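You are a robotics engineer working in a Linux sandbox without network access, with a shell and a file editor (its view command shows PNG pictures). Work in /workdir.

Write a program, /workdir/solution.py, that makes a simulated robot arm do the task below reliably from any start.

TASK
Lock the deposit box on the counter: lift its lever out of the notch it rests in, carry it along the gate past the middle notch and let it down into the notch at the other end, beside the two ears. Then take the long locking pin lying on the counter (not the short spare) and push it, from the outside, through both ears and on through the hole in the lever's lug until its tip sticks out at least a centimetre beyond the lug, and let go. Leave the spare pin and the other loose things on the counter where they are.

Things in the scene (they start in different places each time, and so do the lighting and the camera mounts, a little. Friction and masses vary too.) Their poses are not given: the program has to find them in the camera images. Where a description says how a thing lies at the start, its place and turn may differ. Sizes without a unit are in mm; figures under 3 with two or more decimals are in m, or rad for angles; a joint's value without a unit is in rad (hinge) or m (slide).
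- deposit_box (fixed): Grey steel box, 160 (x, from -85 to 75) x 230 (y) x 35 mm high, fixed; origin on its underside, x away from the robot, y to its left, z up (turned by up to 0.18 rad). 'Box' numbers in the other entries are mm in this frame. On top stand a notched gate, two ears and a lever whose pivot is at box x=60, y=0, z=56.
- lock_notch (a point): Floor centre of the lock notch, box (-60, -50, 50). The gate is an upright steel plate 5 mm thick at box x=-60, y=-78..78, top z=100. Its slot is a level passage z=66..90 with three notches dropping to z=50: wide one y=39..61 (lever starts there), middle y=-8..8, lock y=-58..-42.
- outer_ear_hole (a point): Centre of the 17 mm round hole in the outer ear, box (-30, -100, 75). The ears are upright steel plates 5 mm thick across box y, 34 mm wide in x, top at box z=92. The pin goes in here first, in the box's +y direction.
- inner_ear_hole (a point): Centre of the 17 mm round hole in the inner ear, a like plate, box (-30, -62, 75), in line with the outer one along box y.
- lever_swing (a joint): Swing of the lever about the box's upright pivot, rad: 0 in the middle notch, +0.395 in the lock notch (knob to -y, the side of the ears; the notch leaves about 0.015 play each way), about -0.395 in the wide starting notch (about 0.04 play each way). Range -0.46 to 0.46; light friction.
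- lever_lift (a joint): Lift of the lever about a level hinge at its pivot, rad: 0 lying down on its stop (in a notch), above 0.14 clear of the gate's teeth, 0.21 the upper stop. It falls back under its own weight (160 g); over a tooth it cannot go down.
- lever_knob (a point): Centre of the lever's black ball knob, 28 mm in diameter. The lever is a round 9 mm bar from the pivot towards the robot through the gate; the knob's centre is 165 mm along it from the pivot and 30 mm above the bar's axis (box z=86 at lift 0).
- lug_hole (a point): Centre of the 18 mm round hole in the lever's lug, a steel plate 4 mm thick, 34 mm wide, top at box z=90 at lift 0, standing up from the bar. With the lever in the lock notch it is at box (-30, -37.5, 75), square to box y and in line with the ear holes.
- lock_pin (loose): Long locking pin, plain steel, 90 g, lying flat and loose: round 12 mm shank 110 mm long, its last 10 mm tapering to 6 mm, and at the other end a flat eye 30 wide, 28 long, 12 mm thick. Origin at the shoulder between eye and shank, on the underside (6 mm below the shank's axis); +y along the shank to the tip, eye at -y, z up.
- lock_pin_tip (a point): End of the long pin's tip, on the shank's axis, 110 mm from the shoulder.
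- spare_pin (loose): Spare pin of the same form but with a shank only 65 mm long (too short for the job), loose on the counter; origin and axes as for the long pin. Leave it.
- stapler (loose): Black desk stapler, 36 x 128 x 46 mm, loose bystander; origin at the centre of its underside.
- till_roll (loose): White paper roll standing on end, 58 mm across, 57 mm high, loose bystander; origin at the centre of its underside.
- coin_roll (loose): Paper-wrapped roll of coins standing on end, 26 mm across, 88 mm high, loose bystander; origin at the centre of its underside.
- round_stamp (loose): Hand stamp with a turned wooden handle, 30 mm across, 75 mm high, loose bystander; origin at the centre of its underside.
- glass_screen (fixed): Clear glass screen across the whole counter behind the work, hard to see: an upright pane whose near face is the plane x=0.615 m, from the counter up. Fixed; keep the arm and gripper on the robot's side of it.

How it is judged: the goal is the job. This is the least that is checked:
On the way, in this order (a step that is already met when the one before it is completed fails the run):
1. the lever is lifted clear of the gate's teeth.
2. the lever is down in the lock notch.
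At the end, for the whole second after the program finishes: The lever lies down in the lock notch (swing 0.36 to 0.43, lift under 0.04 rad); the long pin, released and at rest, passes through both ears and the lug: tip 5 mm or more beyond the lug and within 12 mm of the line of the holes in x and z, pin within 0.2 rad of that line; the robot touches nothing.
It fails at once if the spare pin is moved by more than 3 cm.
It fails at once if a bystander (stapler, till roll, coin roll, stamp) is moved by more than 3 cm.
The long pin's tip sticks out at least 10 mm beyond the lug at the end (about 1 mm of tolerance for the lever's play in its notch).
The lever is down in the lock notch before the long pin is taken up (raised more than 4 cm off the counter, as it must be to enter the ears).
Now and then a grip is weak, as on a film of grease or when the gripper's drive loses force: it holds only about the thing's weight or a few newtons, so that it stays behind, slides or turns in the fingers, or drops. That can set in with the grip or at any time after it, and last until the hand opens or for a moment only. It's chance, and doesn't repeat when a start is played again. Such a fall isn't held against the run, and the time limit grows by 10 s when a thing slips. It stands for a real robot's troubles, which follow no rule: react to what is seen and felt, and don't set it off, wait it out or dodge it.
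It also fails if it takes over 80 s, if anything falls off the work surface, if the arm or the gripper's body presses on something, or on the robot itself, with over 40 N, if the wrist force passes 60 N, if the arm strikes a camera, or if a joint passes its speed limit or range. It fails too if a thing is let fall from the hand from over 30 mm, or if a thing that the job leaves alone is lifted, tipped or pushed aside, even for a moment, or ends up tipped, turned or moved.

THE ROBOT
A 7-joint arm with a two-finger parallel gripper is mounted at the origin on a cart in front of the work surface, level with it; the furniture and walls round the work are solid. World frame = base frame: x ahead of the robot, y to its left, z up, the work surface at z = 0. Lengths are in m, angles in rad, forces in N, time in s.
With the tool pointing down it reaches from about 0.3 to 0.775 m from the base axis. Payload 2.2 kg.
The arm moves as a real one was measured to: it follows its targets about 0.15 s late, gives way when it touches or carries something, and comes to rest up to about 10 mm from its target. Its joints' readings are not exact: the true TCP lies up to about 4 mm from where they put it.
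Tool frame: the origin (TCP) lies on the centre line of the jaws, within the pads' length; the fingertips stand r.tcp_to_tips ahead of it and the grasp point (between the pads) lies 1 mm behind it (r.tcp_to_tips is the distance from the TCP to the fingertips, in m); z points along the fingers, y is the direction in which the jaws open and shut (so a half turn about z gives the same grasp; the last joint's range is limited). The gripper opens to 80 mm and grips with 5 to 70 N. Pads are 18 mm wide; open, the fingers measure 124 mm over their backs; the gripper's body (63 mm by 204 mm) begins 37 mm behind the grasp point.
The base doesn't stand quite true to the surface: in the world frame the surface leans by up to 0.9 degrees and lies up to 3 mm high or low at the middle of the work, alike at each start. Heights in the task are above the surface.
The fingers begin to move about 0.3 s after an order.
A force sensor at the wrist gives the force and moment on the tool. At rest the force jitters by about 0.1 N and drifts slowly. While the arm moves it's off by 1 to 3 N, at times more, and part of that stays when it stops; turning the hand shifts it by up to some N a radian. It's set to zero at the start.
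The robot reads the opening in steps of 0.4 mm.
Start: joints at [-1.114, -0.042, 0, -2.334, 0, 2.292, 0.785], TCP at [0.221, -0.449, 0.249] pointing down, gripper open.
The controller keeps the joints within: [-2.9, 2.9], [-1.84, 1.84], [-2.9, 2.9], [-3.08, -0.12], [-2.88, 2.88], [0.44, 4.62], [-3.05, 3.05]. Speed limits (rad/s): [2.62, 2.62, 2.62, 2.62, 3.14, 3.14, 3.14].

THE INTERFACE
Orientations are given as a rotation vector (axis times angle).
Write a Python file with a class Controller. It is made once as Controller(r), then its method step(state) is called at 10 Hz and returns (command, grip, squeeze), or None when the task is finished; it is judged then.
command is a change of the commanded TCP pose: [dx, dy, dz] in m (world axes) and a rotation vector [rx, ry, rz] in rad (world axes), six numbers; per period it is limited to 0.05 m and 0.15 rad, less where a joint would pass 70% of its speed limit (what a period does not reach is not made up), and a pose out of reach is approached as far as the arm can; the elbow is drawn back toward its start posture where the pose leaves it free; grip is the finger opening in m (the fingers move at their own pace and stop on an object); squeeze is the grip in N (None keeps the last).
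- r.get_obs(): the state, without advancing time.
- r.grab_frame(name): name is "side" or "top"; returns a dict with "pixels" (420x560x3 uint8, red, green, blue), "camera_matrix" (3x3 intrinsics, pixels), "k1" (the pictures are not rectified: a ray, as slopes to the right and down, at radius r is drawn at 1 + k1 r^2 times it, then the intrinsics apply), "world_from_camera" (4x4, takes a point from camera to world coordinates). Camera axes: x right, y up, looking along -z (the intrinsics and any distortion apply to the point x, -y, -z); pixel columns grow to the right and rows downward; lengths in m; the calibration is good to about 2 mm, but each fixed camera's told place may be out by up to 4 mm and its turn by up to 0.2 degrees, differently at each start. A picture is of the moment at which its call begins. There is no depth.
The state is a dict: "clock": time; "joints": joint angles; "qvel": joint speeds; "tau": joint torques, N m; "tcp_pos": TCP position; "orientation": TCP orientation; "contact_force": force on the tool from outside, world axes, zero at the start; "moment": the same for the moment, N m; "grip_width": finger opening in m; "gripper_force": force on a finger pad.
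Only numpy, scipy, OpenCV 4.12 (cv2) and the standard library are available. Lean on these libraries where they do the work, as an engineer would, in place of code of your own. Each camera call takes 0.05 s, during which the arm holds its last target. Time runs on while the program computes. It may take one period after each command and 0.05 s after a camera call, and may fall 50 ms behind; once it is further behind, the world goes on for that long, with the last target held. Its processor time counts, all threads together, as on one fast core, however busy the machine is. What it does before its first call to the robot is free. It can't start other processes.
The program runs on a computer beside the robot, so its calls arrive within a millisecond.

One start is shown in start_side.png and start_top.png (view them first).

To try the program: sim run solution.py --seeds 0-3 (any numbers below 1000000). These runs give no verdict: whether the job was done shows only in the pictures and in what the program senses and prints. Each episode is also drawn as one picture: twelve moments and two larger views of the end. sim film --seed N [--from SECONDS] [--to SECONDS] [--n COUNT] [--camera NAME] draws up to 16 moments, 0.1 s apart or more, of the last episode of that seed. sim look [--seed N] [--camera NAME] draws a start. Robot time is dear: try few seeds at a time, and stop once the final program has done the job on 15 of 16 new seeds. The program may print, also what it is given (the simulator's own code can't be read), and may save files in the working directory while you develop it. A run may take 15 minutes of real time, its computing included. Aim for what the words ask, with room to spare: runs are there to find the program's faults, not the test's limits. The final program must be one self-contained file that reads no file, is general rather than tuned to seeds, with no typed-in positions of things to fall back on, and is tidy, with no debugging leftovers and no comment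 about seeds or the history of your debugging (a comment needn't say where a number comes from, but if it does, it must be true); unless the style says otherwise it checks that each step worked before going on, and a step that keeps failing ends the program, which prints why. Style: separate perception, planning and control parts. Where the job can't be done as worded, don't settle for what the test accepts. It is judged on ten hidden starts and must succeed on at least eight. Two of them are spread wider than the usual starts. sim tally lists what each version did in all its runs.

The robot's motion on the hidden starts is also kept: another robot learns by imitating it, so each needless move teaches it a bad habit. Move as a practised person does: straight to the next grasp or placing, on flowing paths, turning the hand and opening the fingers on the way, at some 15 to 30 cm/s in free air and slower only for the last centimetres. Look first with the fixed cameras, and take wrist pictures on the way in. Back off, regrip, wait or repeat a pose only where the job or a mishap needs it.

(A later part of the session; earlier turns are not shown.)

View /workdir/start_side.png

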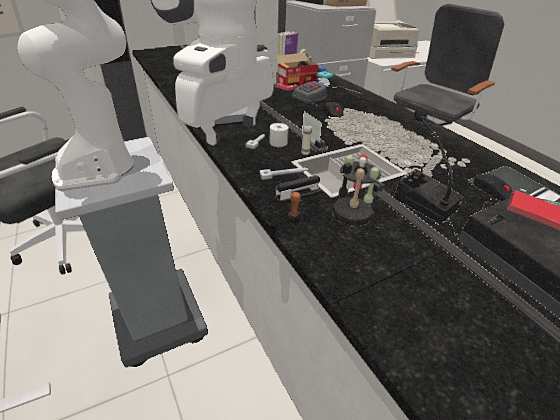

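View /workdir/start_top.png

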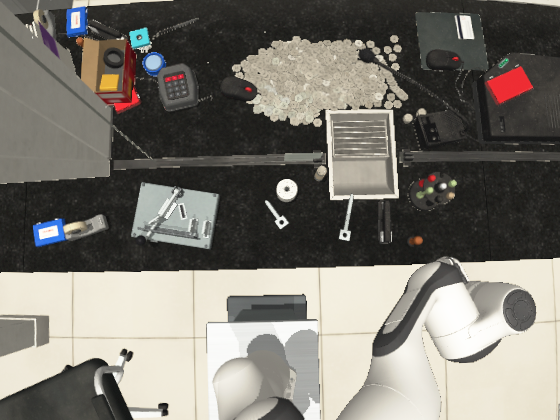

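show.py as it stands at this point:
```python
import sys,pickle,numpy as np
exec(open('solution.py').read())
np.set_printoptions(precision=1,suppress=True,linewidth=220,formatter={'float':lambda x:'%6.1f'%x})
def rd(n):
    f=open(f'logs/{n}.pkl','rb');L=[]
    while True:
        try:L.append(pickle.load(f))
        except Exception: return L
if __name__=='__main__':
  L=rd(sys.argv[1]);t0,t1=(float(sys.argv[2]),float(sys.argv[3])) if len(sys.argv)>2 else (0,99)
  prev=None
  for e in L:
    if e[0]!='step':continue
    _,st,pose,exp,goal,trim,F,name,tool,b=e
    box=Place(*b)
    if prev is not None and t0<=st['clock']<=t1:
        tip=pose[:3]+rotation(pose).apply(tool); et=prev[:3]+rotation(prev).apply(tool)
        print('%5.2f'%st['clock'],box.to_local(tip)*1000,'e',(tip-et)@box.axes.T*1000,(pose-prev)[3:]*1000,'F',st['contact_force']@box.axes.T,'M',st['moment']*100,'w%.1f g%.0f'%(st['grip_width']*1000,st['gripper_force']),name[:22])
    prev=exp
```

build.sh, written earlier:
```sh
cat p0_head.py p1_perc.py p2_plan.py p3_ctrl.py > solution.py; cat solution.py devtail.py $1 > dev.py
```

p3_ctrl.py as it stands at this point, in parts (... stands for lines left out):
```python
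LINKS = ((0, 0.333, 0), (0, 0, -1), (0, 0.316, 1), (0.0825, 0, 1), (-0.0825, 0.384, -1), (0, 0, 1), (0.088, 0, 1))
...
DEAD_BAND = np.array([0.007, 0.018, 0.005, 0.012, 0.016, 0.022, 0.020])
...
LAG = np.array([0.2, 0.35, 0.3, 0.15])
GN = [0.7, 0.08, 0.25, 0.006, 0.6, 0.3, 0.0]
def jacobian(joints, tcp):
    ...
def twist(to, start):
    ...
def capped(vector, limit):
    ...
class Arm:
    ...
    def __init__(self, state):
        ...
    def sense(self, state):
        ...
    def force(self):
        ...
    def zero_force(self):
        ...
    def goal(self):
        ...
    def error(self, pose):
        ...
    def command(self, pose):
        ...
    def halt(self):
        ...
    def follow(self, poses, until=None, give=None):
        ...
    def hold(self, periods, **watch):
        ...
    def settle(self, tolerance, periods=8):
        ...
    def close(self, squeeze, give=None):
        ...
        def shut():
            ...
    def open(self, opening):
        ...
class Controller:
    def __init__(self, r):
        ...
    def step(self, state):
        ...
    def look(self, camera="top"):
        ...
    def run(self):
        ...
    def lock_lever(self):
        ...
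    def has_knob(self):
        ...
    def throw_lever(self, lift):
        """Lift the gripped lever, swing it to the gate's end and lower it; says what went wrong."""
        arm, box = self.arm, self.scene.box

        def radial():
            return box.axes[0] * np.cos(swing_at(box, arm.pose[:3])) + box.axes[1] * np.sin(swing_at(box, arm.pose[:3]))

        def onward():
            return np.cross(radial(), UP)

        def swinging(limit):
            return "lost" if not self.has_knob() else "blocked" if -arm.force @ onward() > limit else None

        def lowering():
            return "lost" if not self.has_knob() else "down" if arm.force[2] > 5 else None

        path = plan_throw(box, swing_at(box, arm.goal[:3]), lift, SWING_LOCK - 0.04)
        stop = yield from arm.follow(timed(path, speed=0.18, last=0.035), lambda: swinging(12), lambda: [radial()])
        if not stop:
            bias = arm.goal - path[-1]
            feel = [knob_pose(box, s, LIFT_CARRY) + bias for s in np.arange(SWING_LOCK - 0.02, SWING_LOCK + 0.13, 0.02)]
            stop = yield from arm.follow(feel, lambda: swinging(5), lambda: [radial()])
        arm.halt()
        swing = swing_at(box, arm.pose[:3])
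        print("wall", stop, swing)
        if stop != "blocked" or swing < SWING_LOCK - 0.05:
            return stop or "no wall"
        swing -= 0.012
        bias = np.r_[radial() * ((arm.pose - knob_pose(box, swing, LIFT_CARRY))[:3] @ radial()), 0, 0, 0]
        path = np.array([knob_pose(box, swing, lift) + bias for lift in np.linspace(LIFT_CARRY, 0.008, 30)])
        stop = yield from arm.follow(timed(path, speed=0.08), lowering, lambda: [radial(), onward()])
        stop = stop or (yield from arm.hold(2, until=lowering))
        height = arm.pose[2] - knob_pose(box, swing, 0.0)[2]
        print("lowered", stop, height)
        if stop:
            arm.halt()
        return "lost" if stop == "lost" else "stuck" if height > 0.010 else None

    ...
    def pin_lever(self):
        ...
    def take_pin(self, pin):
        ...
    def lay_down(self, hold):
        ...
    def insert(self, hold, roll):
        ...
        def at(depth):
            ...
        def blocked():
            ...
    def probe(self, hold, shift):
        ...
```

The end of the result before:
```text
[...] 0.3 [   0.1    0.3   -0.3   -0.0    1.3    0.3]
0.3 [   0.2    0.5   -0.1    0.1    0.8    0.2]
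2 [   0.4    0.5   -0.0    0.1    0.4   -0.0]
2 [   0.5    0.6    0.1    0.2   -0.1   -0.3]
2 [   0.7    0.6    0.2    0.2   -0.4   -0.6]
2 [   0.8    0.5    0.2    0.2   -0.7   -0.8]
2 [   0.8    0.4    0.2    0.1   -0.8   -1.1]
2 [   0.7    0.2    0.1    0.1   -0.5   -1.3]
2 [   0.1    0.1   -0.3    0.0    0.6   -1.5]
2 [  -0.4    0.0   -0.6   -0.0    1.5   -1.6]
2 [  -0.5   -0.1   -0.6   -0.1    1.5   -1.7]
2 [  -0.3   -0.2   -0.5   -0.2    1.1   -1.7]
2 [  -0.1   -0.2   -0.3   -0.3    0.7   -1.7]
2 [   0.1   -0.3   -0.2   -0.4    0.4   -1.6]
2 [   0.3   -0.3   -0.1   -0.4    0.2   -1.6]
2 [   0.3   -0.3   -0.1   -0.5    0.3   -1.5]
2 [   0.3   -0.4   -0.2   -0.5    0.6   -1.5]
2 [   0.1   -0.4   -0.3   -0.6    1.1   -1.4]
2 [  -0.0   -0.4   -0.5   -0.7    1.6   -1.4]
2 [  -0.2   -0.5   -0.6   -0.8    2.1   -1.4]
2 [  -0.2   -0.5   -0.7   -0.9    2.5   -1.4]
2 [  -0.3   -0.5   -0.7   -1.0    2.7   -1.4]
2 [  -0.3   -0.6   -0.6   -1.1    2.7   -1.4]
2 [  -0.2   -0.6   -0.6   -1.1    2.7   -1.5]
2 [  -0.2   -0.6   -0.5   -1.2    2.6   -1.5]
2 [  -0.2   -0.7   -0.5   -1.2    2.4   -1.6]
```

```bash
cd /workdir; sed -i 's/^GN = .*/GN = [0.45, 0.045, 0.45, 0.004, 0.5, 0.55, 0.25]/; s/SWING_LOCK + 0.13, 0.02)/SWING_LOCK + 0.2, 0.02)/; s/swing -= 0.012/swing -= 0.035/' p3_ctrl.py
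cat > probe.py <<'E'
_B2=Controller
class Controller(_B2):
    def throw_lever(s,lift):
        r=yield from super().throw_lever(lift)
        arm,box=s.arm,s.scene.box
        if not r:
            g=arm.pose.copy(); s0=swing_at(box,g[:3]); bias=g-knob_pose(box,s0,0.02); bias[2:]=0
            for sg in (1,-1):
                arm.zero_force()
                on=-box.axes[1]*sg
                st=yield from arm.follow([knob_pose(box,x,.03)+bias for x in s0+sg*np.arange(0,.12,.007)],lambda: -arm.force@on>6)
                print('side',sg,st,swing_at(box,arm.pose[:3])); arm.halt()
                yield from arm.follow(line(arm.goal,g,speed=.03)); yield from arm.hold(3)
        return r
    def probe(s,hold,shift):
        arm,box=s.arm,s.scene.box; g=arm.goal.copy()
        for nm,d in (('x',box.axes[0]),('z',UP)):
            ps=[]
            for sg in (1,-1):
                yield from arm.hold(3); arm.zero_force()
                st=yield from arm.follow([g+np.r_[sg*d*x,0,0,0] for x in np.arange(0,.009,.0006)],lambda: -arm.force@d*sg>2.0)
                ps.append(box.to_local(hold.in_world(arm.pose)[0]+shift)-[HOLE_X,0,HOLE_Z]); arm.halt()
                yield from arm.follow(line(arm.goal,g,speed=.02))
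            print('probe',nm,(np.array(ps)*1000).round(1).tolist())
        yield from arm.hold(2); arm.zero_force()
E
sh build.sh probe.py; sim run dev.py --seeds 13; python3 show.py 1 3.8 </dev/null 2>/dev/null; python3 show.py 1 3.8 30
```

```text
seed 13: ran (30.08 s, 0.83 s of it while the program computed)
  peaks (forces smoothed over 0.04 s; joint_speed as a share of its limit): {'wrist_N': 17.7, 'joint_speed': 0.38}
  printed:
    log 1
    wall blocked 0.46967797735597616
    lowered None 0.0007633792446601756
    side 1 True 0.41868646321617464
    side -1 True 0.38220368293231527
    grasp Grasp(station=-0.013, roll=0.0, skew=0.0, flip=0.0) [0.04464169] 0.0 0.14734111051469378
    carry 0.0 0.0 0.08299684966467641
    seen (np.float64(0.0003273593995887892), np.float64(0.0010000000000000286)) (np.int64(28), np.float64(-0.0025746280374945784)) [-0.03478336 -0.14960964  0.07675647]
    probe x [[4.1, -91.1, -0.7], [-2.5, -90.3, 0.7]]
    probe z [[0.3, -90.7, 4.8], [0.7, -90.8, -4.9]]
    The box is locked.
seed 13 drawn, picture: /workdir/pics/film_20_13.png
1 run
 3.88 [ -97.2   57.2  174.3] e [  -4.4   -0.1    5.3] [   8.4   -6.6   -2.3] F [   0.1    0.7    0.1] M [  17.1    0.5    1.8] w60.1 g0 follow
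 3.98 [ -95.2   58.2  160.9] e [  -3.2   -4.3    2.2] [   2.2    6.0   -7.2] F [   1.2   -1.1    2.3] M [   6.5   -2.6    0.8] w60.1 g0 follow
 4.08 [ -95.4   55.9  144.9] e [  -3.5   -7.9   -0.3] [  -0.1   14.3  -15.5] F [   0.1   -1.3   -0.6] M [  -1.2    0.3    0.3] w60.1 g0 follow
 4.18 [ -96.7   55.0  126.9] e [  -4.7   -8.8   -1.8] [   0.4   16.2  -19.9] F [   0.8    0.1   -1.1] M [  -0.5   -1.0    0.7] w60.1 g0 follow
 4.28 [ -98.5   55.4  107.9] e [  -6.4   -8.3   -3.8] [   1.0   18.5  -20.7] F [  -0.5   -1.4   -0.8] M [   2.4   -1.3    0.4] w60.1 g0 follow
 4.38 [-100.4   55.9   91.5] e [  -8.2   -7.7   -6.5] [   0.9   22.1  -18.4] F [  -0.5   -1.2   -1.4] M [  -1.6    4.0    0.9] w60.1 g0 close/hold/follow
 4.48 [ -99.5   58.1   82.3] e [  -7.2   -5.4   -7.3] [   0.5   21.3  -11.9] F [  -0.3   -1.8   -1.5] M [  -3.3    6.1    1.1] w60.1 g0 close/hold/follow
 4.58 [ -94.7   62.5   82.5] e [  -2.4   -1.0   -3.4] [   2.1   13.2   -0.2] F [  -0.3   -2.2    0.8] M [  -8.4    6.4    1.2] w60.1 g0 close/hold/follow
 4.68 [ -88.2   67.8   86.9] e [   4.1    4.3    1.9] [   4.6    0.8   11.2] F [   0.5   -0.0   -0.0] M [   4.1   -1.3    0.5] w60.1 g0 close/hold/follow
 4.78 [ -84.7   69.6   89.9] e [   7.6    6.1    4.9] [   6.4   -9.6   15.0] F [   0.3   -0.1    0.6] M [   5.5   -2.3    0.9] w53.7 g0 close/hold/follow
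 4.88 [ -84.9   68.3   89.6] e [   7.4    4.9    4.6] [   8.0  -14.8   10.9] F [   0.5   -0.2    0.2] M [   3.0    0.3    0.9] w44.2 g0 close/hold/follow
 4.98 [ -88.0   65.3   86.6] e [   4.3    1.8    1.6] [   9.6  -14.5    1.1] F [  -0.4   -1.2    0.1] M [   1.0    3.6    1.1] w34.4 g0 close/hold/follow
 5.08 [ -91.0   62.4   83.6] e [   1.3   -1.1   -1.4] [   6.5  -11.7   -6.6] F [  -0.7   -0.2    5.4] M [  31.8   21.4   23.2] w26.8 g25 close/hold/follow
 5.18 [ -90.8   62.5   84.7] e [   1.5   -0.9   -0.3] [  -1.1  -11.9   -4.3] F [   4.4    0.8   -1.3] M [   9.4  -82.1   38.1] w26.8 g25 throw_lever/throw_leve
 5.28 [ -90.7   62.7   84.8] e [   1.5   -0.7   -0.8] [  -4.6   -7.8   -2.7] F [   4.7    1.1   -2.1] M [  13.9  -91.4   44.1] w26.8 g25 throw_lever/throw_leve
 5.38 [ -90.6   62.6   85.0] e [   1.0   -0.6   -3.1] [  -4.4   -2.8   -1.3] F [   3.6    0.8   -1.8] M [  19.9  -62.3   44.2] w26.8 g25 throw_lever/throw_leve
 5.48 [ -89.8   63.0   87.9] e [   0.5    0.4   -5.8] [  -3.7    0.6    3.1] F [   0.5    1.6   -2.4] M [  10.4  -11.0   29.8] w26.8 g25 throw_lever/throw_leve
 5.58 [ -88.2   62.5   95.1] e [   0.2    0.9   -6.3] [  -4.9    1.7    3.8] F [   0.6    2.1   -1.8] M [  19.4    7.4   26.3] w26.8 g25 throw_lever/throw_leve
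 5.68 [ -86.0   60.8  104.7] e [   0.9    1.2   -3.8] [  -9.0   -0.5    2.3] F [  -0.6    0.6   -2.2] M [  21.7   15.2   10.4] w26.8 g25 throw_lever/throw_leve
 5.78 [ -84.9   57.0  111.6] e [   1.9    1.5   -1.2] [ -16.2   -3.0    2.8] F [  -0.1    2.3   -1.3] M [  39.2   42.0    8.3] w26.8 g25 throw_lever/throw_leve
 5.88 [ -86.8   49.6  113.4] e [   1.7    1.2   -1.0] [ -21.0   -1.5    0.6] F [  -2.1    3.0    0.7] M [  74.6   52.4   24.5] w26.8 g25 throw_lever/throw_leve
 5.98 [ -90.1   39.6  112.8] e [   1.0    1.0   -2.1] [ -21.5    4.1   -6.5] F [  -2.0    4.3    1.4] M [  98.2   43.8   32.8] w26.8 g25 throw_lever/throw_leve
 6.08 [ -92.9   28.3  112.0] e [   0.6    1.2   -2.9] [ -22.6    9.5  -10.8] F [  -1.7    3.2   -0.1] M [ 108.4   54.9   33.0] w26.8 g25 throw_lever/throw_leve
 6.18 [ -94.8   16.1  111.6] e [   0.4    1.2   -3.2] [ -23.7   12.5  -11.3] F [  -1.5    3.6   -0.0] M [ 112.7   64.0   37.5] w26.8 g25 throw_lever/throw_leve
 6.28 [ -95.6    3.4  111.6] e [   0.3    0.6   -3.2] [ -22.5   14.0  -10.4] F [  -1.7    3.3   -0.2] M [ 111.5   65.7   43.1] w26.8 g25 throw_lever/throw_leve
 6.38 [ -95.4   -9.4  111.7] e [   0.3    0.1   -3.1] [ -20.5   14.7   -9.1] F [  -1.5    2.2   -0.7] M [ 108.4   64.2   48.2] w26.8 g25 throw_lever/throw_leve
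 6.48 [ -94.1  -22.1  111.9] e [   0.4   -0.5   -3.0] [ -19.3   15.3   -7.8] F [  -1.3    2.2   -1.0] M [  93.7   59.6   47.9] w26.8 g25 throw_lever/throw_leve
 6.58 [ -91.8  -34.6  112.0] e [   0.7   -1.5   -2.9] [ -15.1   15.3   -6.4] F [  -0.8    2.2   -1.5] M [  91.8   55.8   55.9] w26.8 g25 throw_lever/throw_leve
 6.68 [ -89.0  -45.0  112.2] e [   1.2   -2.0   -2.6] [ -10.7   14.2   -4.8] F [  -2.1    0.9   -2.2] M [  80.1   43.8   53.2] w26.8 g25 throw_lever/throw_leve
 6.78 [ -86.6  -51.9  112.4] e [   1.4   -1.6   -2.4] [  -6.9   12.4   -3.5] F [   1.2    0.4   -2.0] M [  53.7   27.2   36.5] w26.8 g25 throw_lever/throw_leve
 6.88 [ -85.2  -55.6  112.6] e [   1.1   -0.4   -2.2] [  -5.6    9.8   -2.5] F [   0.0   -0.2   -2.4] M [  24.2    9.4   10.6] w26.8 g25 throw_lever/throw_leve
 6.98 [ -84.1  -58.2  113.0] e [   1.0    0.5   -1.8] [  -6.8    7.0   -1.9] F [   1.7   -1.2   -2.8] M [  13.1   -0.5   -0.4] w26.8 g25 throw_lever/throw_leve
 7.08 [ -82.6  -61.2  113.4] e [   1.2    0.3   -1.4] [  -6.5    4.8   -1.7] F [   1.8   -0.6   -2.7] M [  18.3   -4.4    2.1] w26.8 g25 throw_lever/throw_leve
 7.18 [ -81.2  -64.4  113.7] e [   1.4    0.0   -1.1] [  -5.1    3.4   -1.4] F [   1.8    0.1   -2.2] M [  23.4   -7.0    6.5] w26.8 g25 throw_lever/throw_leve
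 7.28 [ -79.7  -67.4  113.9] e [   1.6   -0.2   -1.0] [  -3.6    2.6   -1.2] F [   1.8    0.3   -2.6] M [  25.0  -10.0    6.9] w26.8 g25 throw_lever/throw_leve
 7.38 [ -78.3  -70.2  113.9] e [   1.6   -0.1   -0.9] [  -3.0    2.2   -0.8] F [  -0.7    6.2   -1.9] M [ 194.7   51.9   -4.7] w26.8 g25 throw_lever/throw_leve
 7.48 [ -78.4  -70.1  113.9] e [   0.5   -0.6    0.3] [  16.1    0.4    2.1] F [   1.6    4.5   -2.1] M [ 119.1   -4.1  -33.8] w26.8 g25 throw_lever/throw_leve
 7.58 [ -79.6  -69.0  113.0] e [   0.7   -0.8    1.3] [  12.3    0.2    2.4] F [   8.0    0.1   -3.6] M [  21.6 -140.6  -16.6] w26.8 g25 throw_lever/throw_leve
 7.68 [ -82.2  -67.2  108.7] e [   0.2   -0.5    1.0] [   5.7    0.4    3.6] F [   8.4    2.0   -3.6] M [  19.7 -156.2  -23.1] w26.8 g25 throw_lever/throw_leve
 7.78 [ -84.7  -67.4  101.1] e [  -0.3   -1.2   -0.3] [   1.6    2.6    6.2] F [   6.3    1.6    2.9] M [  30.2 -104.9  -12.2] w26.8 g25 throw_lever/throw_leve
 7.88 [ -87.0  -65.0   97.3] e [  -1.6    1.6    2.4] [  -5.5    1.2    7.1] F [   5.1    3.7    0.0] M [  52.0 -100.3  -47.3] w26.8 g25 throw_lever/throw_leve
 7.98 [ -88.3  -65.4   91.2] e [  -2.4    1.4    1.4] [ -10.6    3.0    6.5] F [   3.4    2.4   -0.4] M [  62.9  -63.8  -33.7] w26.8 g25 throw_lever/throw_leve
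 8.08 [ -89.3  -65.9   85.7] e [  -3.3    1.0   -1.3] [  -9.1    5.8    5.7] F [   1.7    3.3   -0.4] M [  85.5  -38.8  -25.5] w26.8 g25 throw_lever/follow
 8.18 [ -89.6  -66.1   83.8] e [  -3.1    0.7   -3.1] [  -2.5    6.3    4.5] F [  -1.7    2.5    3.9] M [  71.4   42.2  -23.0] w26.8 g25 throw_lever/follow
 8.28 [ -89.4  -65.9   84.4] e [  -2.1    0.7   -3.5] [  -4.6    4.8    3.6] F [  -1.4    1.7   -1.0] M [  50.1   30.2   -5.4] w26.8 g25 throw_lever/follow
 8.38 [ -89.2  -65.9   85.3] e [  -1.1    0.8   -3.9] [  -1.1    3.0    2.9] F [  -1.9    2.4   -1.5] M [  69.2   52.2   -3.1] w26.8 g25 throw_lever/follow
 8.48 [ -89.0  -65.9   85.9] e [  -0.7    1.4   -4.0] [  -2.6    1.5    2.3] F [  -2.9    3.0   -1.7] M [  91.2   69.9   -4.7] w26.8 g25 throw_lever/follow
 8.58 [ -88.8  -65.9   86.8] e [  -1.0    2.4   -3.1] [  -6.7   -0.3    1.7] F [  -3.2    4.5   -2.1] M [ 121.5   80.5  -13.1] w26.8 g25 throw_lever/follow
 8.68 [ -88.6  -65.9   87.8] e [  -1.2    3.5   -2.1] [  -9.3   -2.5    1.0] F [  -3.6    6.3   -2.3] M [ 159.8   90.0  -24.5] w26.8 g25 throw_lever/follow
 8.78 [ -88.4  -65.9   88.7] e [  -1.5    4.5   -1.3] [ -10.6   -4.3    0.4] F [  -4.9    8.5   -3.0] M [ 208.2  103.3  -39.6] w26.8 g25 throw_lever/follow
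 8.88 [ -88.2  -65.9   89.1] e [  -1.8    5.5   -0.9] [  -9.7   -5.2    0.0] F [  -5.1   10.9   -3.9] M [ 261.6  102.8  -40.3] w26.8 g25 throw_lever/follow
 8.98 [ -88.2  -65.9   89.1] e [   0.1    0.0    0.3] [  11.5   -0.9   -0.7] F [  -3.6   12.0   -4.1] M [ 277.9   66.3  -46.5] w26.8 g25 throw_lever/follow
 9.08 [ -88.3  -65.7   89.1] e [   0.2    0.2    1.0] [  13.1   -3.3   -2.3] F [  -1.5    7.3   -3.0] M [ 174.8   35.0  -41.7] w26.8 g25 throw_lever/hold/follo
 9.18 [ -88.3  -65.7   89.1] e [   0.6    0.2    2.1] [  10.4   -6.8   -4.6] F [  -1.6    7.5   -2.1] M [ 177.4   38.2  -16.3] w26.8 g25 throw_lever/hold/follo
 9.28 [ -88.3  -65.7   89.0] e [   0.9    0.2    3.0] [  11.9   -9.7   -6.4] F [  -1.5    7.3   -1.8] M [ 181.3   35.4   -5.3] w26.8 g25 throw_lever/hold/follo
 9.38 [ -88.4  -65.8   89.0] e [   0.9    0.2    3.3] [  10.9  -10.5   -6.2] F [  -0.8    7.6   -1.3] M [ 181.4   21.8    1.9] w26.8 g25 throw_lever/follow
 9.48 [ -88.4  -65.7   89.0] e [   0.9    0.2    2.6] [   8.7   -9.5   -4.1] F [  -1.1    7.2   -0.3] M [ 173.0   24.9   11.2] w26.8 g25 throw_lever/follow
 9.58 [ -88.3  -65.6   89.0] e [   0.9    0.1    1.4] [  12.3   -8.0   -2.8] F [  -2.7    5.0   -0.8] M [ 131.2   59.7   13.4] w26.8 g25 throw_lever/follow
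 9.68 [ -88.4  -65.6   89.0] e [   0.9   -0.4   -0.1] [  14.8   -5.7   -1.4] F [  -1.4    4.3   -0.3] M [ 116.9   43.7   23.2] w26.8 g25 throw_lever/follow
 9.78 [ -88.4  -65.5   89.0] e [   1.2   -1.2   -0.9] [  16.1   -3.5   -0.7] F [  -0.7    3.7   -0.9] M [ 102.0   26.6   39.3] w26.8 g25 throw_lever/follow
 9.88 [ -88.5  -65.4   89.1] e [   1.6   -2.1   -0.8] [  15.9   -2.0   -1.1] F [  -0.2    2.7   -1.1] M [  78.3   20.7   57.0] w26.8 g25 throw_lever/follow
 9.98 [ -88.7  -64.7   89.2] e [   1.8   -2.5   -0.7] [  15.2   -0.5   -1.4] F [  -0.4    2.4   -1.0] M [  76.7   24.7   66.8] w26.8 g25 throw_lever/follow
10.08 [ -89.5  -62.9   89.3] e [   1.5   -1.7   -0.6] [  11.8    0.3   -1.6] F [  -0.3    1.9   -0.8] M [  72.1   20.4   59.3] w26.8 g25 throw_lever/follow
10.18 [ -90.3  -60.7   89.4] e [   1.0   -0.6   -0.5] [   5.8    0.4   -1.6] F [   0.2    2.4   -1.7] M [  67.8   17.0   54.9] w26.8 g25 throw_lever/follow
10.28 [ -90.5  -60.5   89.4] e [   1.3   -1.5   -0.5] [   1.2    0.9   -2.1] F [   0.3    0.1   -0.5] M [  28.5    7.0   72.9] w26.8 g25 throw_lever/follow
10.38 [ -90.4  -60.5   89.5] e [   0.0    0.3    0.2] [  -9.9   -0.4   -0.7] F [   1.4    0.4   -1.6] M [  31.6   -9.5   62.5] w26.8 g25 throw_lever/follow
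10.48 [ -90.2  -61.0   89.4] e [   0.0    0.6    0.7] [ -15.4   -0.9   -1.9] F [   0.6    3.5   -1.0] M [  97.0    1.4   63.8] w26.8 g25 throw_lever/follow
10.58 [ -89.6  -62.7   89.2] e [   0.3    0.4    1.5] [ -16.0   -1.4   -2.4] F [   1.4    3.0   -0.9] M [  85.3  -21.2   55.8] w26.8 g25 throw_lever/hold/follo
10.68 [ -89.0  -65.1   88.3] e [   0.6   -0.5    1.7] [ -13.9   -0.6   -2.4] F [   4.6    3.8   -1.8] M [  88.3  -89.0   48.6] w26.8 g25 throw_lever/hold/follo
10.78 [ -88.8  -65.7   87.8] e [   0.6   -0.1    1.8] [ -11.3   -0.3   -2.0] F [   3.7    5.3   -1.5] M [ 120.1  -70.5   22.5] w26.8 g25 throw_lever/hold/follo
10.88 [ -88.9  -65.7   87.5] e [   0.4    0.2    1.8] [ -10.1   -0.1   -1.7] F [   3.6    5.6   -1.2] M [ 115.2  -77.2    9.3] w26.8 g25 open/hold/follow
10.98 [ -88.9  -65.8   87.2] e [   0.4    0.2    1.5] [  -7.6    0.6   -0.9] F [   4.3    5.7   -1.1] M [ 115.8  -83.3    3.1] w26.8 g25 open/hold/follow
11.08 [ -89.0  -65.8   86.7] e [   0.3    0.1    1.0] [  -5.5    1.7   -0.1] F [   4.0    6.3   -0.7] M [ 116.4  -87.3   -2.8] w26.8 g25 open/hold/follow
11.18 [ -89.1  -65.9   86.1] e [   0.2    0.1    0.4] [  -4.0    2.9    0.6] F [   4.4    5.5   -1.3] M [ 113.5  -90.9   -6.8] w26.8 g25 open/hold/follow
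11.28 [ -90.5  -67.2   84.7] e [  -1.2   -1.2   -1.0] [  -1.7    7.1    0.8] F [   1.7   -0.1    0.5] M [  -0.1    2.1    3.8] w33.3 g0 take_pin/follow
11.38 [ -92.0  -69.1   83.2] e [  -2.7   -3.2   -3.2] [  -0.0   11.9    0.5] F [   1.1   -1.2   -0.9] M [  -3.1    7.8    3.6] w42.3 g0 take_pin/follow
11.48 [ -91.7  -69.3   83.6] e [  -2.2   -3.2   -5.7] [   0.2   10.9    0.3] F [   0.5   -0.9   -0.9] M [  -2.3    7.8    3.5] w45.7 g0 take_pin/follow
11.58 [ -90.1  -68.9   87.5] e [   0.1   -1.8   -8.3] [  -1.1    5.1   -0.1] F [   0.8   -0.3   -1.1] M [   2.2    4.2    3.8] w46.1 g0 take_pin/follow
11.68 [ -88.6  -70.4   96.8] e [   4.0   -0.5   -9.0] [  -4.4    4.0   -1.8] F [   1.3   -1.6   -0.9] M [   5.7   -0.6    4.2] w47.6 g0 take_pin/follow
11.78 [ -89.9  -75.9  109.7] e [   7.3   -0.4   -7.1] [  -8.5    5.3   -4.2] F [   0.8    0.8    0.4] M [   5.0   -5.5    3.3] w48.0 g0 take_pin/follow
11.88 [ -96.7  -85.4  121.1] e [   7.0   -1.5   -4.9] [ -11.8    8.4   -5.6] F [   1.7   -1.2   -0.2] M [   2.7    0.2    3.4] w48.0 g0 take_pin/follow
11.98 [-106.0  -97.3  128.6] e [   4.2   -2.1   -3.6] [ -15.1   10.0   -5.8] F [   1.1   -1.2   -1.0] M [   4.6    8.0    3.2] w48.0 g0 take_pin/follow
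12.08 [-113.3 -112.2  132.6] e [   1.6   -2.1   -3.4] [ -19.0   10.0   -3.7] F [   0.2   -0.3    0.0] M [   8.4   10.9    2.8] w48.0 g0 take_pin/follow
12.18 [-116.2 -132.1  134.8] e [   0.7   -2.6   -3.8] [ -22.1    8.3    1.2] F [   1.9    0.6    0.9] M [   8.8   10.3    3.3] w48.0 g0 take_pin/follow
12.28 [-115.0 -157.9  136.6] e [   1.4   -4.4   -4.1] [ -24.5    5.8    4.1] F [   0.1   -0.2    1.1] M [   3.0    7.8    4.5] w48.0 g0 take_pin/follow
12.38 [-111.8 -186.9  138.2] e [   2.2   -6.7   -3.9] [ -27.6    3.0    4.4] F [   0.9   -1.4    0.4] M [  -3.7    5.3    3.8] w48.0 g0 take_pin/follow
12.48 [-108.2 -215.5  139.6] e [   2.1   -7.8   -3.5] [ -29.6    0.1    3.8] F [   2.8    0.2    0.8] M [  -4.3   -2.5    4.4] w48.0 g0 take_pin/follow
12.58 [-105.8 -242.6  140.3] e [   0.0   -7.5   -3.3] [ -30.0   -2.6    3.6] F [   1.1   -1.1   -1.1] M [  -4.7    9.5    4.0] w48.0 g0 take_pin/follow
12.68 [-102.0 -268.5  142.6] e [  -1.4   -6.0   -1.0] [ -30.0  -10.0    1.4] F [   1.0   -1.2    0.6] M [  -2.9   10.4    4.5] w48.0 g0 take_pin/follow
12.78 [ -96.4 -294.4  145.3] e [  -1.7   -4.8    2.4] [ -30.0  -18.9   -2.4] F [   1.4    0.7   -0.2] M [  -1.6   10.9    4.5] w48.0 g0 take_pin/follow
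12.88 [ -89.9 -321.5  146.8] e [  -1.5   -4.8    5.9] [ -26.5  -22.0   -9.2] F [   2.1   -0.6   -0.5] M [  -1.2    9.8    4.3] w48.0 g0 take_pin/follow
< truncated lines 108-168 >
...insert/probe/follow
19.13 [ -25.7  -92.6   75.5] e [  -0.4   -1.1    0.5] [  -2.0    2.0    1.3] F [   0.9   -0.7   -0.6] M [  -9.5   29.2   16.5] w29.5 g60 insert/probe/follow
19.23 [ -25.6  -92.4   74.8] e [  -1.0   -0.9   -0.1] [  -1.8    2.0    2.4] F [   0.5   -1.0   -0.2] M [ -13.3   39.3   22.3] w29.5 g60 insert/probe/follow
19.33 [ -25.5  -92.1   74.3] e [  -1.5   -0.6   -0.7] [  -1.2    1.9    3.3] F [  -0.2   -1.5    0.1] M [ -19.1   52.7   29.6] w29.5 g60 insert/probe/follow
19.43 [ -25.5  -91.8   74.0] e [   0.3    0.2   -0.3] [   0.5    0.1    1.0] F [  -0.4   -1.6   -0.7] M [ -25.0   62.7   36.1] w29.5 g60 insert/probe/follow
19.53 [ -25.5  -91.9   74.0] e [   0.9    0.1   -0.5] [   0.5    0.6    1.5] F [  -0.8   -1.3   -0.5] M [ -17.7   63.0   35.4] w29.5 g60 insert/probe/follow
19.63 [ -25.5  -91.8   73.9] e [   1.9    0.0   -0.7] [   0.4    1.4    2.4] F [  -0.7   -1.8   -0.4] M [ -24.3   62.4   34.3] w29.5 g60 insert/probe/hold/foll
19.73 [ -25.7  -91.6   73.9] e [   3.0    0.0   -0.9] [   0.7    2.0    3.4] F [  -0.6   -1.2   -0.5] M [ -10.5   54.7   31.3] w29.5 g60 insert/probe/hold/foll
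19.83 [ -26.0  -90.9   73.9] e [   3.4    0.7   -1.1] [   2.3    2.3    4.2] F [   0.5   -0.8   -0.5] M [  -8.6   32.7   19.8] w29.5 g60 insert/probe/hold/foll
19.93 [ -26.4  -90.4   74.1] e [   3.3    1.1   -0.9] [   3.3    2.5    4.1] F [   1.5   -0.3   -0.9] M [  -5.2   12.0    9.1] w29.5 g60 insert/probe/follow
20.03 [ -26.8  -90.8   74.7] e [   2.9    0.7   -0.3] [   2.7    2.7    3.4] F [   1.8    0.0   -1.1] M [  -5.7    5.0    5.4] w29.5 g60 insert/probe/follow
20.13 [ -27.9  -91.6   75.3] e [   1.8   -0.1    0.3] [   1.3    3.3    3.3] F [   1.0   -1.1   -0.5] M [  -6.3    6.3    5.7] w29.5 g60 insert/probe/follow
20.23 [ -29.6  -92.3   75.6] e [   0.4   -0.8    0.6] [   0.2    3.7    3.0] F [   1.5   -0.8   -0.5] M [  -6.2    7.0    5.6] w29.5 g60 insert/probe/follow
20.33 [ -31.1  -92.6   75.7] e [  -0.6   -1.1    0.7] [  -1.6    3.2    1.9] F [   1.6   -0.7   -1.2] M [  -6.1    7.8    6.0] w29.5 g60 insert/probe/follow
20.43 [ -31.9  -92.6   75.7] e [  -0.8   -1.1    0.7] [  -4.0    2.2    0.2] F [   2.0   -1.1   -1.0] M [  -7.3    5.3    4.1] w29.5 g60 insert/probe/follow
20.53 [ -31.9  -92.4   75.7] e [  -0.2   -0.9    0.7] [  -6.1    1.1   -1.6] F [   2.4   -0.9   -0.9] M [  -9.6    3.9    4.4] w29.5 g60 insert/probe/follow
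20.63 [ -31.9  -92.0   75.7] e [   0.4   -0.5    0.8] [  -6.3    0.2   -2.5] F [   2.3   -0.8   -0.9] M [ -12.4   -1.7    0.5] w29.5 g60 insert/probe/follow
20.73 [ -31.9  -91.7   75.8] e [   1.0   -0.2    0.8] [  -5.8   -0.4   -3.0] F [   3.0   -0.8   -0.8] M [ -12.3  -12.4   -5.1] w29.5 g60 insert/probe/follow
20.83 [ -32.1  -91.4   75.8] e [   1.5    0.1    0.8] [  -5.3   -0.8   -3.4] F [   3.4   -0.5   -1.0] M [ -15.0  -25.5  -11.3] w29.5 g60 insert/probe/follow
20.93 [ -32.2  -91.3   75.7] e [   1.9    0.2    0.7] [  -5.6   -1.1   -3.9] F [   4.0   -0.4   -0.7] M [ -15.8  -38.5  -18.5] w29.5 g60 insert/probe/follow
21.03 [ -32.4  -91.4   75.6] e [  -0.4   -0.0   -0.1] [  -0.8   -0.3   -0.7] F [   4.7   -0.9   -0.9] M [ -12.5  -50.6  -29.6] w29.5 g60 insert/probe/follow
21.13 [ -32.4  -91.4   75.6] e [  -0.9    0.0    0.1] [  -2.1   -0.5   -1.6] F [   5.0   -0.8   -0.5] M [ -11.0  -53.0  -26.4] w29.5 g60 insert/probe/hold/foll
21.23 [ -32.5  -91.4   75.6] e [  -1.9    0.1    0.3] [  -3.0   -0.7   -2.9] F [   5.2   -0.7   -0.7] M [  -8.9  -62.1  -32.3] w29.5 g60 insert/probe/hold/foll
21.33 [ -32.4  -91.4   75.7] e [  -2.5    0.1    0.6] [  -3.1   -0.8   -4.4] F [   5.0   -0.4   -1.0] M [ -11.3  -55.1  -28.0] w29.5 g60 insert/probe/hold/foll
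21.43 [ -32.3  -91.3   75.8] e [  -2.7    0.2    0.8] [  -1.6   -0.8   -5.5] F [   4.3   -0.9   -0.6] M [ -15.3  -44.9  -23.0] w29.5 g60 insert/probe/follow
21.53 [ -32.2  -91.3   75.8] e [  -2.5    0.2    0.8] [   1.3   -0.7   -5.8] F [   3.6   -1.2   -0.7] M [ -15.3  -30.8  -14.6] w29.5 g60 insert/probe/follow
21.63 [ -32.0  -91.2   75.3] e [  -2.3    0.3    0.3] [   4.4   -0.6   -5.6] F [   2.7   -0.5   -1.0] M [  -7.4  -12.7   -5.2] w29.5 g60 insert/probe/follow
21.73 [ -31.6  -91.0   75.2] e [  -1.9    0.5   -0.2] [   7.4   -0.6   -5.3] F [   1.7   -0.7   -1.1] M [  -6.5    8.1    5.8] w29.5 g60 insert/probe/follow
21.83 [ -30.2  -91.0   76.0] e [  -0.5    0.5    0.1] [   8.0   -0.5   -5.7] F [   2.1   -0.5   -0.9] M [  -5.9    9.5    6.1] w29.5 g60 insert/probe/follow
21.93 [ -27.7  -91.3   77.3] e [   2.0    0.2    0.9] [   7.1   -0.3   -7.0] F [   1.7   -0.6   -0.3] M [  -6.7    7.4    5.3] w29.5 g60 insert/probe/follow
22.03 [ -26.0  -91.7   78.3] e [   3.7   -0.3    1.2] [   6.0   -0.0   -6.1] F [   1.4   -0.3   -1.1] M [  -7.0   29.2   19.4] w29.5 g60 insert/probe/follow
22.13 [ -26.4  -92.0   78.1] e [   3.3   -0.5    0.5] [   5.6    0.4   -2.9] F [   2.1   -1.0   -1.3] M [ -12.8    7.9    5.2] w29.5 g60 insert/probe/follow
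22.23 [ -26.8  -92.2   77.9] e [   2.9   -0.7   -0.4] [   5.1    0.6   -0.7] F [   2.2   -0.8   -1.0] M [  -9.6    7.3    5.4] w29.5 g60 insert/probe/follow
22.33 [ -27.2  -92.0   77.7] e [   2.5   -0.5   -1.1] [   4.4    0.3    1.6] F [   2.0   -0.5   -0.8] M [  -8.2    7.4    5.8] w29.5 g60 insert/probe/follow
22.43 [ -27.5  -91.5   77.6] e [   2.1   -0.0   -1.8] [   3.9   -0.2    3.2] F [   1.8   -0.2   -0.9] M [  -7.8    7.0    5.8] w29.5 g60 insert/probe/follow
22.53 [ -27.7  -91.0   77.6] e [   2.0    0.4   -2.4] [   3.5   -0.7    4.0] F [   1.7   -0.6   -0.8] M [  -7.9    6.9    6.3] w29.5 g60 insert/probe/follow
22.63 [ -27.8  -91.0   78.0] e [   1.8    0.5   -2.7] [   3.1   -0.8    4.0] F [   1.9   -0.7   -1.6] M [ -10.5    4.7    3.6] w29.5 g60 insert/probe/follow
22.73 [ -28.4  -91.3   78.7] e [   1.2    0.2   -2.5] [   2.7   -0.5    3.6] F [   2.2   -0.1   -2.5] M [ -20.4    2.2    3.9] w29.5 g60 insert/probe/follow
22.83 [ -29.4  -91.7   79.8] e [   0.2   -0.2   -2.1] [   2.2   -0.1    3.3] F [   2.4   -0.3   -3.1] M [ -32.2    0.1    0.5] w29.5 g60 insert/probe/follow
22.93 [ -30.5  -92.2   80.6] e [  -1.1   -0.6    1.1] [  -0.7    0.4    0.2] F [   2.3   -1.4   -3.2] M [ -56.3   -3.0   -0.2] w29.5 g60 insert/probe/follow
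23.03 [ -32.8  -93.0   79.3] e [  -3.4   -1.3    0.5] [  -2.0    1.0    5.1] F [   4.2   -0.5   -2.8] M [ -37.4  -52.9  -30.8] w29.5 g60 insert/probe/follow
23.13 [ -32.8  -93.2   78.6] e [  -3.3   -1.6    1.1] [  -8.2    1.1    7.9] F [   4.9   -1.4   -1.2] M [ -40.9  -46.4  -24.3] w29.5 g60 insert/probe/hold/foll
23.23 [ -32.9  -93.2   77.8] e [  -3.3   -1.6    1.6] [ -11.0    1.3   10.8] F [   4.5   -1.9   -0.7] M [ -36.3  -56.3  -29.4] w29.5 g60 insert/probe/hold/foll
23.33 [ -32.8  -92.9   77.3] e [  -3.1   -1.4    2.0] [ -11.3    1.1   10.7] F [   5.0   -1.9   -1.1] M [ -37.5  -51.1  -25.4] w29.5 g60 insert/probe/hold/foll
23.43 [ -32.5  -92.1   76.9] e [  -2.8   -0.6    1.9] [  -9.6    0.8    8.0] F [   4.4   -2.1   -0.8] M [ -34.1  -42.7  -20.8] w29.5 g60 insert/probe/follow
23.53 [ -32.2  -91.1   76.0] e [  -2.5    0.4    1.1] [  -7.2    0.4    4.3] F [   3.9   -1.3   -0.8] M [ -15.7  -40.4  -18.8] w29.5 g60 insert/probe/follow
23.63 [ -32.0  -89.9   74.9] e [  -2.3    1.6    0.0] [  -4.8    0.1    1.2] F [   3.8   -0.8   -0.8] M [ -10.7  -30.4  -14.5] w29.5 g60 insert/probe/follow
23.73 [ -31.8  -89.6   73.8] e [  -2.1    1.9   -0.8] [  -4.1   -0.1    0.5] F [   2.9   -0.9   -0.9] M [  -5.1  -14.4   -6.0] w29.5 g60 insert/probe/follow
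23.83 [ -31.6  -89.5   72.9] e [  -1.9    2.0   -1.2] [  -4.1   -0.1    1.6] F [   1.8   -0.9   -0.7] M [  -7.2    0.6    1.6] w29.5 g60 insert/probe/follow
23.93 [ -31.4  -89.6   72.4] e [  -1.7    1.9   -1.1] [  -2.9   -0.1    2.3] F [   1.4   -0.9   -1.0] M [  -5.8    7.1    5.7] w29.5 g60 insert/probe/follow
24.03 [ -30.9  -90.1   72.4] e [  -1.2    1.4   -0.6] [  -1.0    0.0    1.6] F [   2.0   -0.3   -0.9] M [  -5.4    6.7    5.6] w29.5 g60 insert/probe/follow
24.13 [ -30.1  -90.9   72.6] e [  -0.4    0.6    0.2] [   0.5    0.3    0.4] F [   1.6   -0.6   -0.9] M [  -6.7    6.6    5.1] w29.5 g60 insert/probe/follow
24.23 [ -29.6  -91.6   72.5] e [   0.1   -0.1    0.8] [   1.6    0.5   -0.1] F [   2.0   -0.4   -1.0] M [  -6.9    6.0    4.7] w29.5 g60 insert/probe/follow
24.33 [ -29.4  -91.9   72.0] e [   0.3   -0.3    0.9] [   2.2    0.6    0.1] F [   1.9   -0.3   -0.7] M [  -4.9    6.8    5.2] w29.5 g60 insert/probe/follow
24.43 [ -29.4  -91.8   71.3] e [   0.3   -0.3    0.8] [   2.4    0.5    0.0] F [   1.8   -0.7    0.1] M [  -1.6   11.1    7.9] w29.5 g60 insert/probe/follow
24.53 [ -29.3  -91.8   70.8] e [   0.4   -0.3    0.8] [   2.4    0.4   -0.7] F [   1.6   -1.1    0.5] M [   1.0   13.2    9.3] w29.5 g60 insert/probe/follow
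24.63 [ -29.1  -91.8   70.4] e [   0.6   -0.3    1.1] [   2.0    0.2   -1.6] F [   1.7   -1.4    1.0] M [   4.1   15.4    9.9] w29.5 g60 insert/probe/follow
24.73 [ -28.9  -91.8   70.1] e [   0.8   -0.3    1.3] [   1.4   -0.1   -2.2] F [   1.3   -1.4    1.7] M [   5.5   15.9   10.4] w29.5 g60 insert/probe/follow
24.83 [ -28.9  -91.8   69.7] e [   0.1   -0.0   -0.6] [  -0.4   -0.2   -0.3] F [   1.2   -1.4    1.6] M [   9.5   20.0   10.7] w29.5 g60 insert/probe/follow
24.93 [ -27.4  -91.8   70.5] e [   1.7   -0.1   -0.6] [  -0.1   -0.4   -3.2] F [   1.4   -0.7    1.2] M [   2.9   15.2    8.8] w29.5 g60 insert/probe/follow
25.03 [ -26.0  -91.7   71.3] e [   3.3   -0.1   -1.1] [   0.5   -0.5   -6.4] F [   0.6   -0.7    0.1] M [  -3.0   27.8   16.7] w29.5 g60 insert/probe/hold/foll
25.13 [ -26.0  -91.7   71.3] e [   3.5   -0.2   -2.5] [   0.9   -0.6   -7.0] F [   0.9   -1.1    0.5] M [  -6.2   31.1   16.9] w29.5 g60 insert/probe/hold/foll
25.23 [ -26.1  -91.7   71.3] e [   3.5   -0.2   -3.4] [   1.1   -0.6   -7.3] F [   0.8   -1.2    0.0] M [  -2.9   19.4   11.3] w29.5 g60 insert/follow
25.33 [ -26.3  -91.8   71.7] e [   3.4   -1.0   -3.3] [   1.3   -0.6   -7.8] F [   1.5   -0.6   -0.4] M [  -6.9   10.6    5.4] w29.5 g60 insert/follow
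25.43 [ -27.0  -90.2   72.4] e [   2.7   -1.6   -2.6] [   4.9   -0.5   -7.7] F [   2.0   -2.0   -0.4] M [ -13.7    7.1    5.4] w29.5 g60 insert/follow
25.53 [ -28.7  -85.1   72.9] e [   1.0   -0.4   -2.1] [  14.6   -0.5   -6.7] F [   1.7   -2.7   -1.1] M [  -9.5    8.3    5.9] w29.5 g60 insert/follow
25.63 [ -30.0  -78.6   73.2] e [  -0.4    1.2   -1.8] [  19.1   -0.7   -5.8] F [   2.2   -1.4   -1.2] M [  -3.9    8.1    6.6] w29.5 g60 insert/follow
25.73 [ -30.3  -73.3   73.5] e [  -0.7    1.6   -1.5] [  17.0   -1.0   -5.7] F [   2.4   -0.5   -0.7] M [  -4.2    8.2    5.5] w29.5 g60 insert/follow
25.83 [ -29.9  -69.5   73.7] e [  -0.3    0.6   -1.3] [  12.3   -1.2   -6.0] F [   1.7   -0.5   -0.2] M [  -7.6    9.3    4.9] w29.5 g60 insert/follow
25.93 [ -29.4  -65.6   74.1] e [   0.3   -0.4   -0.9] [   8.7   -1.4   -5.4] F [   1.8   -1.1   -0.7] M [  -9.1    7.4    4.2] w29.5 g60 insert/follow
26.03 [ -29.7  -60.7   74.3] e [  -0.0   -0.4   -0.6] [   7.5   -1.7   -3.2] F [   1.8   -1.0   -1.7] M [  -8.0    6.5    5.2] w29.5 g60 insert/follow
26.13 [ -31.0  -55.0   74.2] e [  -1.3    0.4   -0.8] [   7.4   -2.0   -0.0] F [   1.2   -0.6   -1.8] M [  -6.5    7.0    5.9] w29.5 g60 insert/follow
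26.23 [ -31.9  -49.6   74.2] e [  -2.3    1.0   -0.8] [   5.5   -2.3    1.7] F [   3.4   -0.7   -1.8] M [ -11.0  -12.9   -7.3] w29.5 g60 insert/follow
26.33 [ -31.8  -44.9   74.6] e [  -2.1    0.7   -0.4] [   3.2   -2.6    1.3] F [   2.5   -0.4   -0.4] M [  -9.9   -2.0    0.8] w29.5 g60 insert/follow
26.43 [ -31.7  -40.5   75.1] e [  -2.0    0.3    0.1] [   2.3   -2.9    1.1] F [   1.6   -0.6   -0.9] M [  -8.8    2.5    2.8] w29.5 g60 insert/follow
26.53 [ -31.7  -35.9   75.6] e [  -2.0   -0.0    0.6] [   2.0   -3.3    0.6] F [   2.6   -0.1   -0.7] M [  -9.3    2.0    3.2] w29.5 g60 insert/follow
26.63 [ -31.7  -31.0   76.2] e [  -2.1   -0.0    1.2] [   1.8   -3.8    0.0] F [   2.0   -0.8   -0.9] M [  -8.1    1.7    2.6] w29.5 g60 insert/follow
26.73 [ -31.7  -26.0   76.6] e [  -2.1    0.1    1.6] [   1.5   -4.3   -0.5] F [   2.0   -1.5   -0.7] M [  -9.1    2.7    3.3] w29.5 g60 insert/follow
26.83 [ -31.7  -21.0   76.4] e [  -2.0    0.2    1.4] [   1.3   -4.7   -0.4] F [   1.6   -0.3   -0.7] M [  -7.2    4.5    4.5] w29.5 g60 insert/follow
26.93 [ -31.7  -16.0   75.9] e [  -2.0    0.3    0.9] [   1.1   -5.0    0.1] F [   1.5   -0.8   -0.8] M [  -8.1    7.0    4.9] w29.5 g60 insert/follow
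27.03 [ -31.6  -11.1   75.3] e [  -1.9    0.3    0.3] [   1.1   -5.3    0.7] F [   1.1   -0.3   -0.4] M [  -6.3    8.3    5.2] w29.5 g60 insert/follow
27.13 [ -31.4   -6.2   74.8] e [  -1.7    0.4   -0.2] [   1.3   -5.1    0.8] F [   1.3   -0.4    0.2] M [  -6.9    7.2    6.1] w29.5 g60 open/hold/follow
27.23 [ -31.1   -1.8   74.5] e [  -1.4    1.0   -0.4] [   1.4   -4.5    0.7] F [   2.0   -1.0   -0.7] M [  -4.1    7.1    5.6] w29.5 g60 open/hold/follow
27.33 [ -30.5    0.7   74.5] e [  -0.8    1.0   -0.5] [   0.5   -3.9    0.6] F [   2.0   -0.2   -0.2] M [  -1.9    6.9    6.5] w29.5 g60 open/hold/follow
27.43 [ -29.6    0.8   74.5] e [   0.0    0.3   -0.4] [  -1.1   -3.2    0.6] F [   1.9   -0.6   -0.5] M [  -6.6    6.7    5.5] w29.5 g60 open/hold/follow
27.53 [ -29.1 -122.7   78.6] e [   0.6   -0.1   -0.5] [  -2.1   -2.4    0.1] F [   1.8   -0.8   -0.2] M [  -4.6    5.9    5.4] w35.5 g0 follow
27.63 [ -28.6 -123.2   78.8] e [   1.1   -0.5   -0.9] [  -2.3   -1.3   -0.6] F [   1.5   -1.0   -0.5] M [  -6.7   10.7    5.3] w45.0 g0 follow
27.73 [ -25.7 -122.5   80.6] e [   3.9    0.4   -1.6] [  -2.2   -2.5   -6.0] F [   1.5   -0.1   -0.1] M [  -2.7    4.9    6.4] w47.6 g0 follow
27.83 [ -23.8 -123.1   84.7] e [   5.8    1.6   -3.4] [  -4.1   -2.1   -7.4] F [   2.4   -0.9   -0.6] M [  -0.2   12.4    6.3] w48.0 g0 follow
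27.93 [ -23.0 -127.5   92.6] e [   6.6    2.1   -5.3] [ -10.6    1.5   -3.7] F [   1.4    0.7   -1.3] M [   8.8    8.5    6.2] w48.0 g0 follow
28.03 [ -21.2 -139.4  104.8] e [   8.2    0.6   -5.0] [ -16.0    5.4   -2.8] F [   2.0    3.0   -0.8] M [  11.5    5.4    5.5] w48.0 g0 follow
28.13 [ -20.1 -160.6  118.6] e [   9.3   -4.0   -3.1] [ -20.2    9.0   -2.7] F [   1.9   -0.2   -2.3] M [   5.9    2.9    6.3] w48.0 g0 follow
28.23 [ -20.7 -187.4  130.8] e [   8.6   -9.8   -0.9] [ -23.1   11.1   -2.4] F [   1.0   -2.3   -0.0] M [  -5.4    4.2    6.3] w48.0 g0 follow
28.33 [ -23.1 -212.7  139.4] e [   6.2  -13.7    0.1] [ -24.0   11.2   -1.9] F [   1.8   -2.4   -0.4] M [ -15.4    6.5    5.8] w48.0 g0 follow
28.43 [ -25.9 -230.5  144.0] e [   3.4  -13.4   -0.1] [ -21.8   10.2   -1.3] F [   2.3   -2.1    0.5] M [ -16.8    9.5    5.2] w48.0 g0 follow
28.53 [ -28.0 -239.9  145.8] e [   1.2   -9.9   -1.1] [ -17.1    8.2   -0.6] F [   1.2   -1.4    1.1] M [ -14.7    9.3    4.5] w48.0 g0 hold/follow
28.63 [ -29.2 -242.0  146.1] e [   0.0   -4.3   -2.3] [  -9.8    5.5    0.1] F [   1.7   -0.6    0.2] M [  -5.0    8.4    6.0] w48.0 g0 hold/follow
28.73 [ -29.6 -240.4  146.0] e [  -0.4    0.8   -2.9] [  -1.7    3.0    0.5] F [   1.7   -1.6   -0.6] M [  -6.7    8.4    6.0] w48.0 g0
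```

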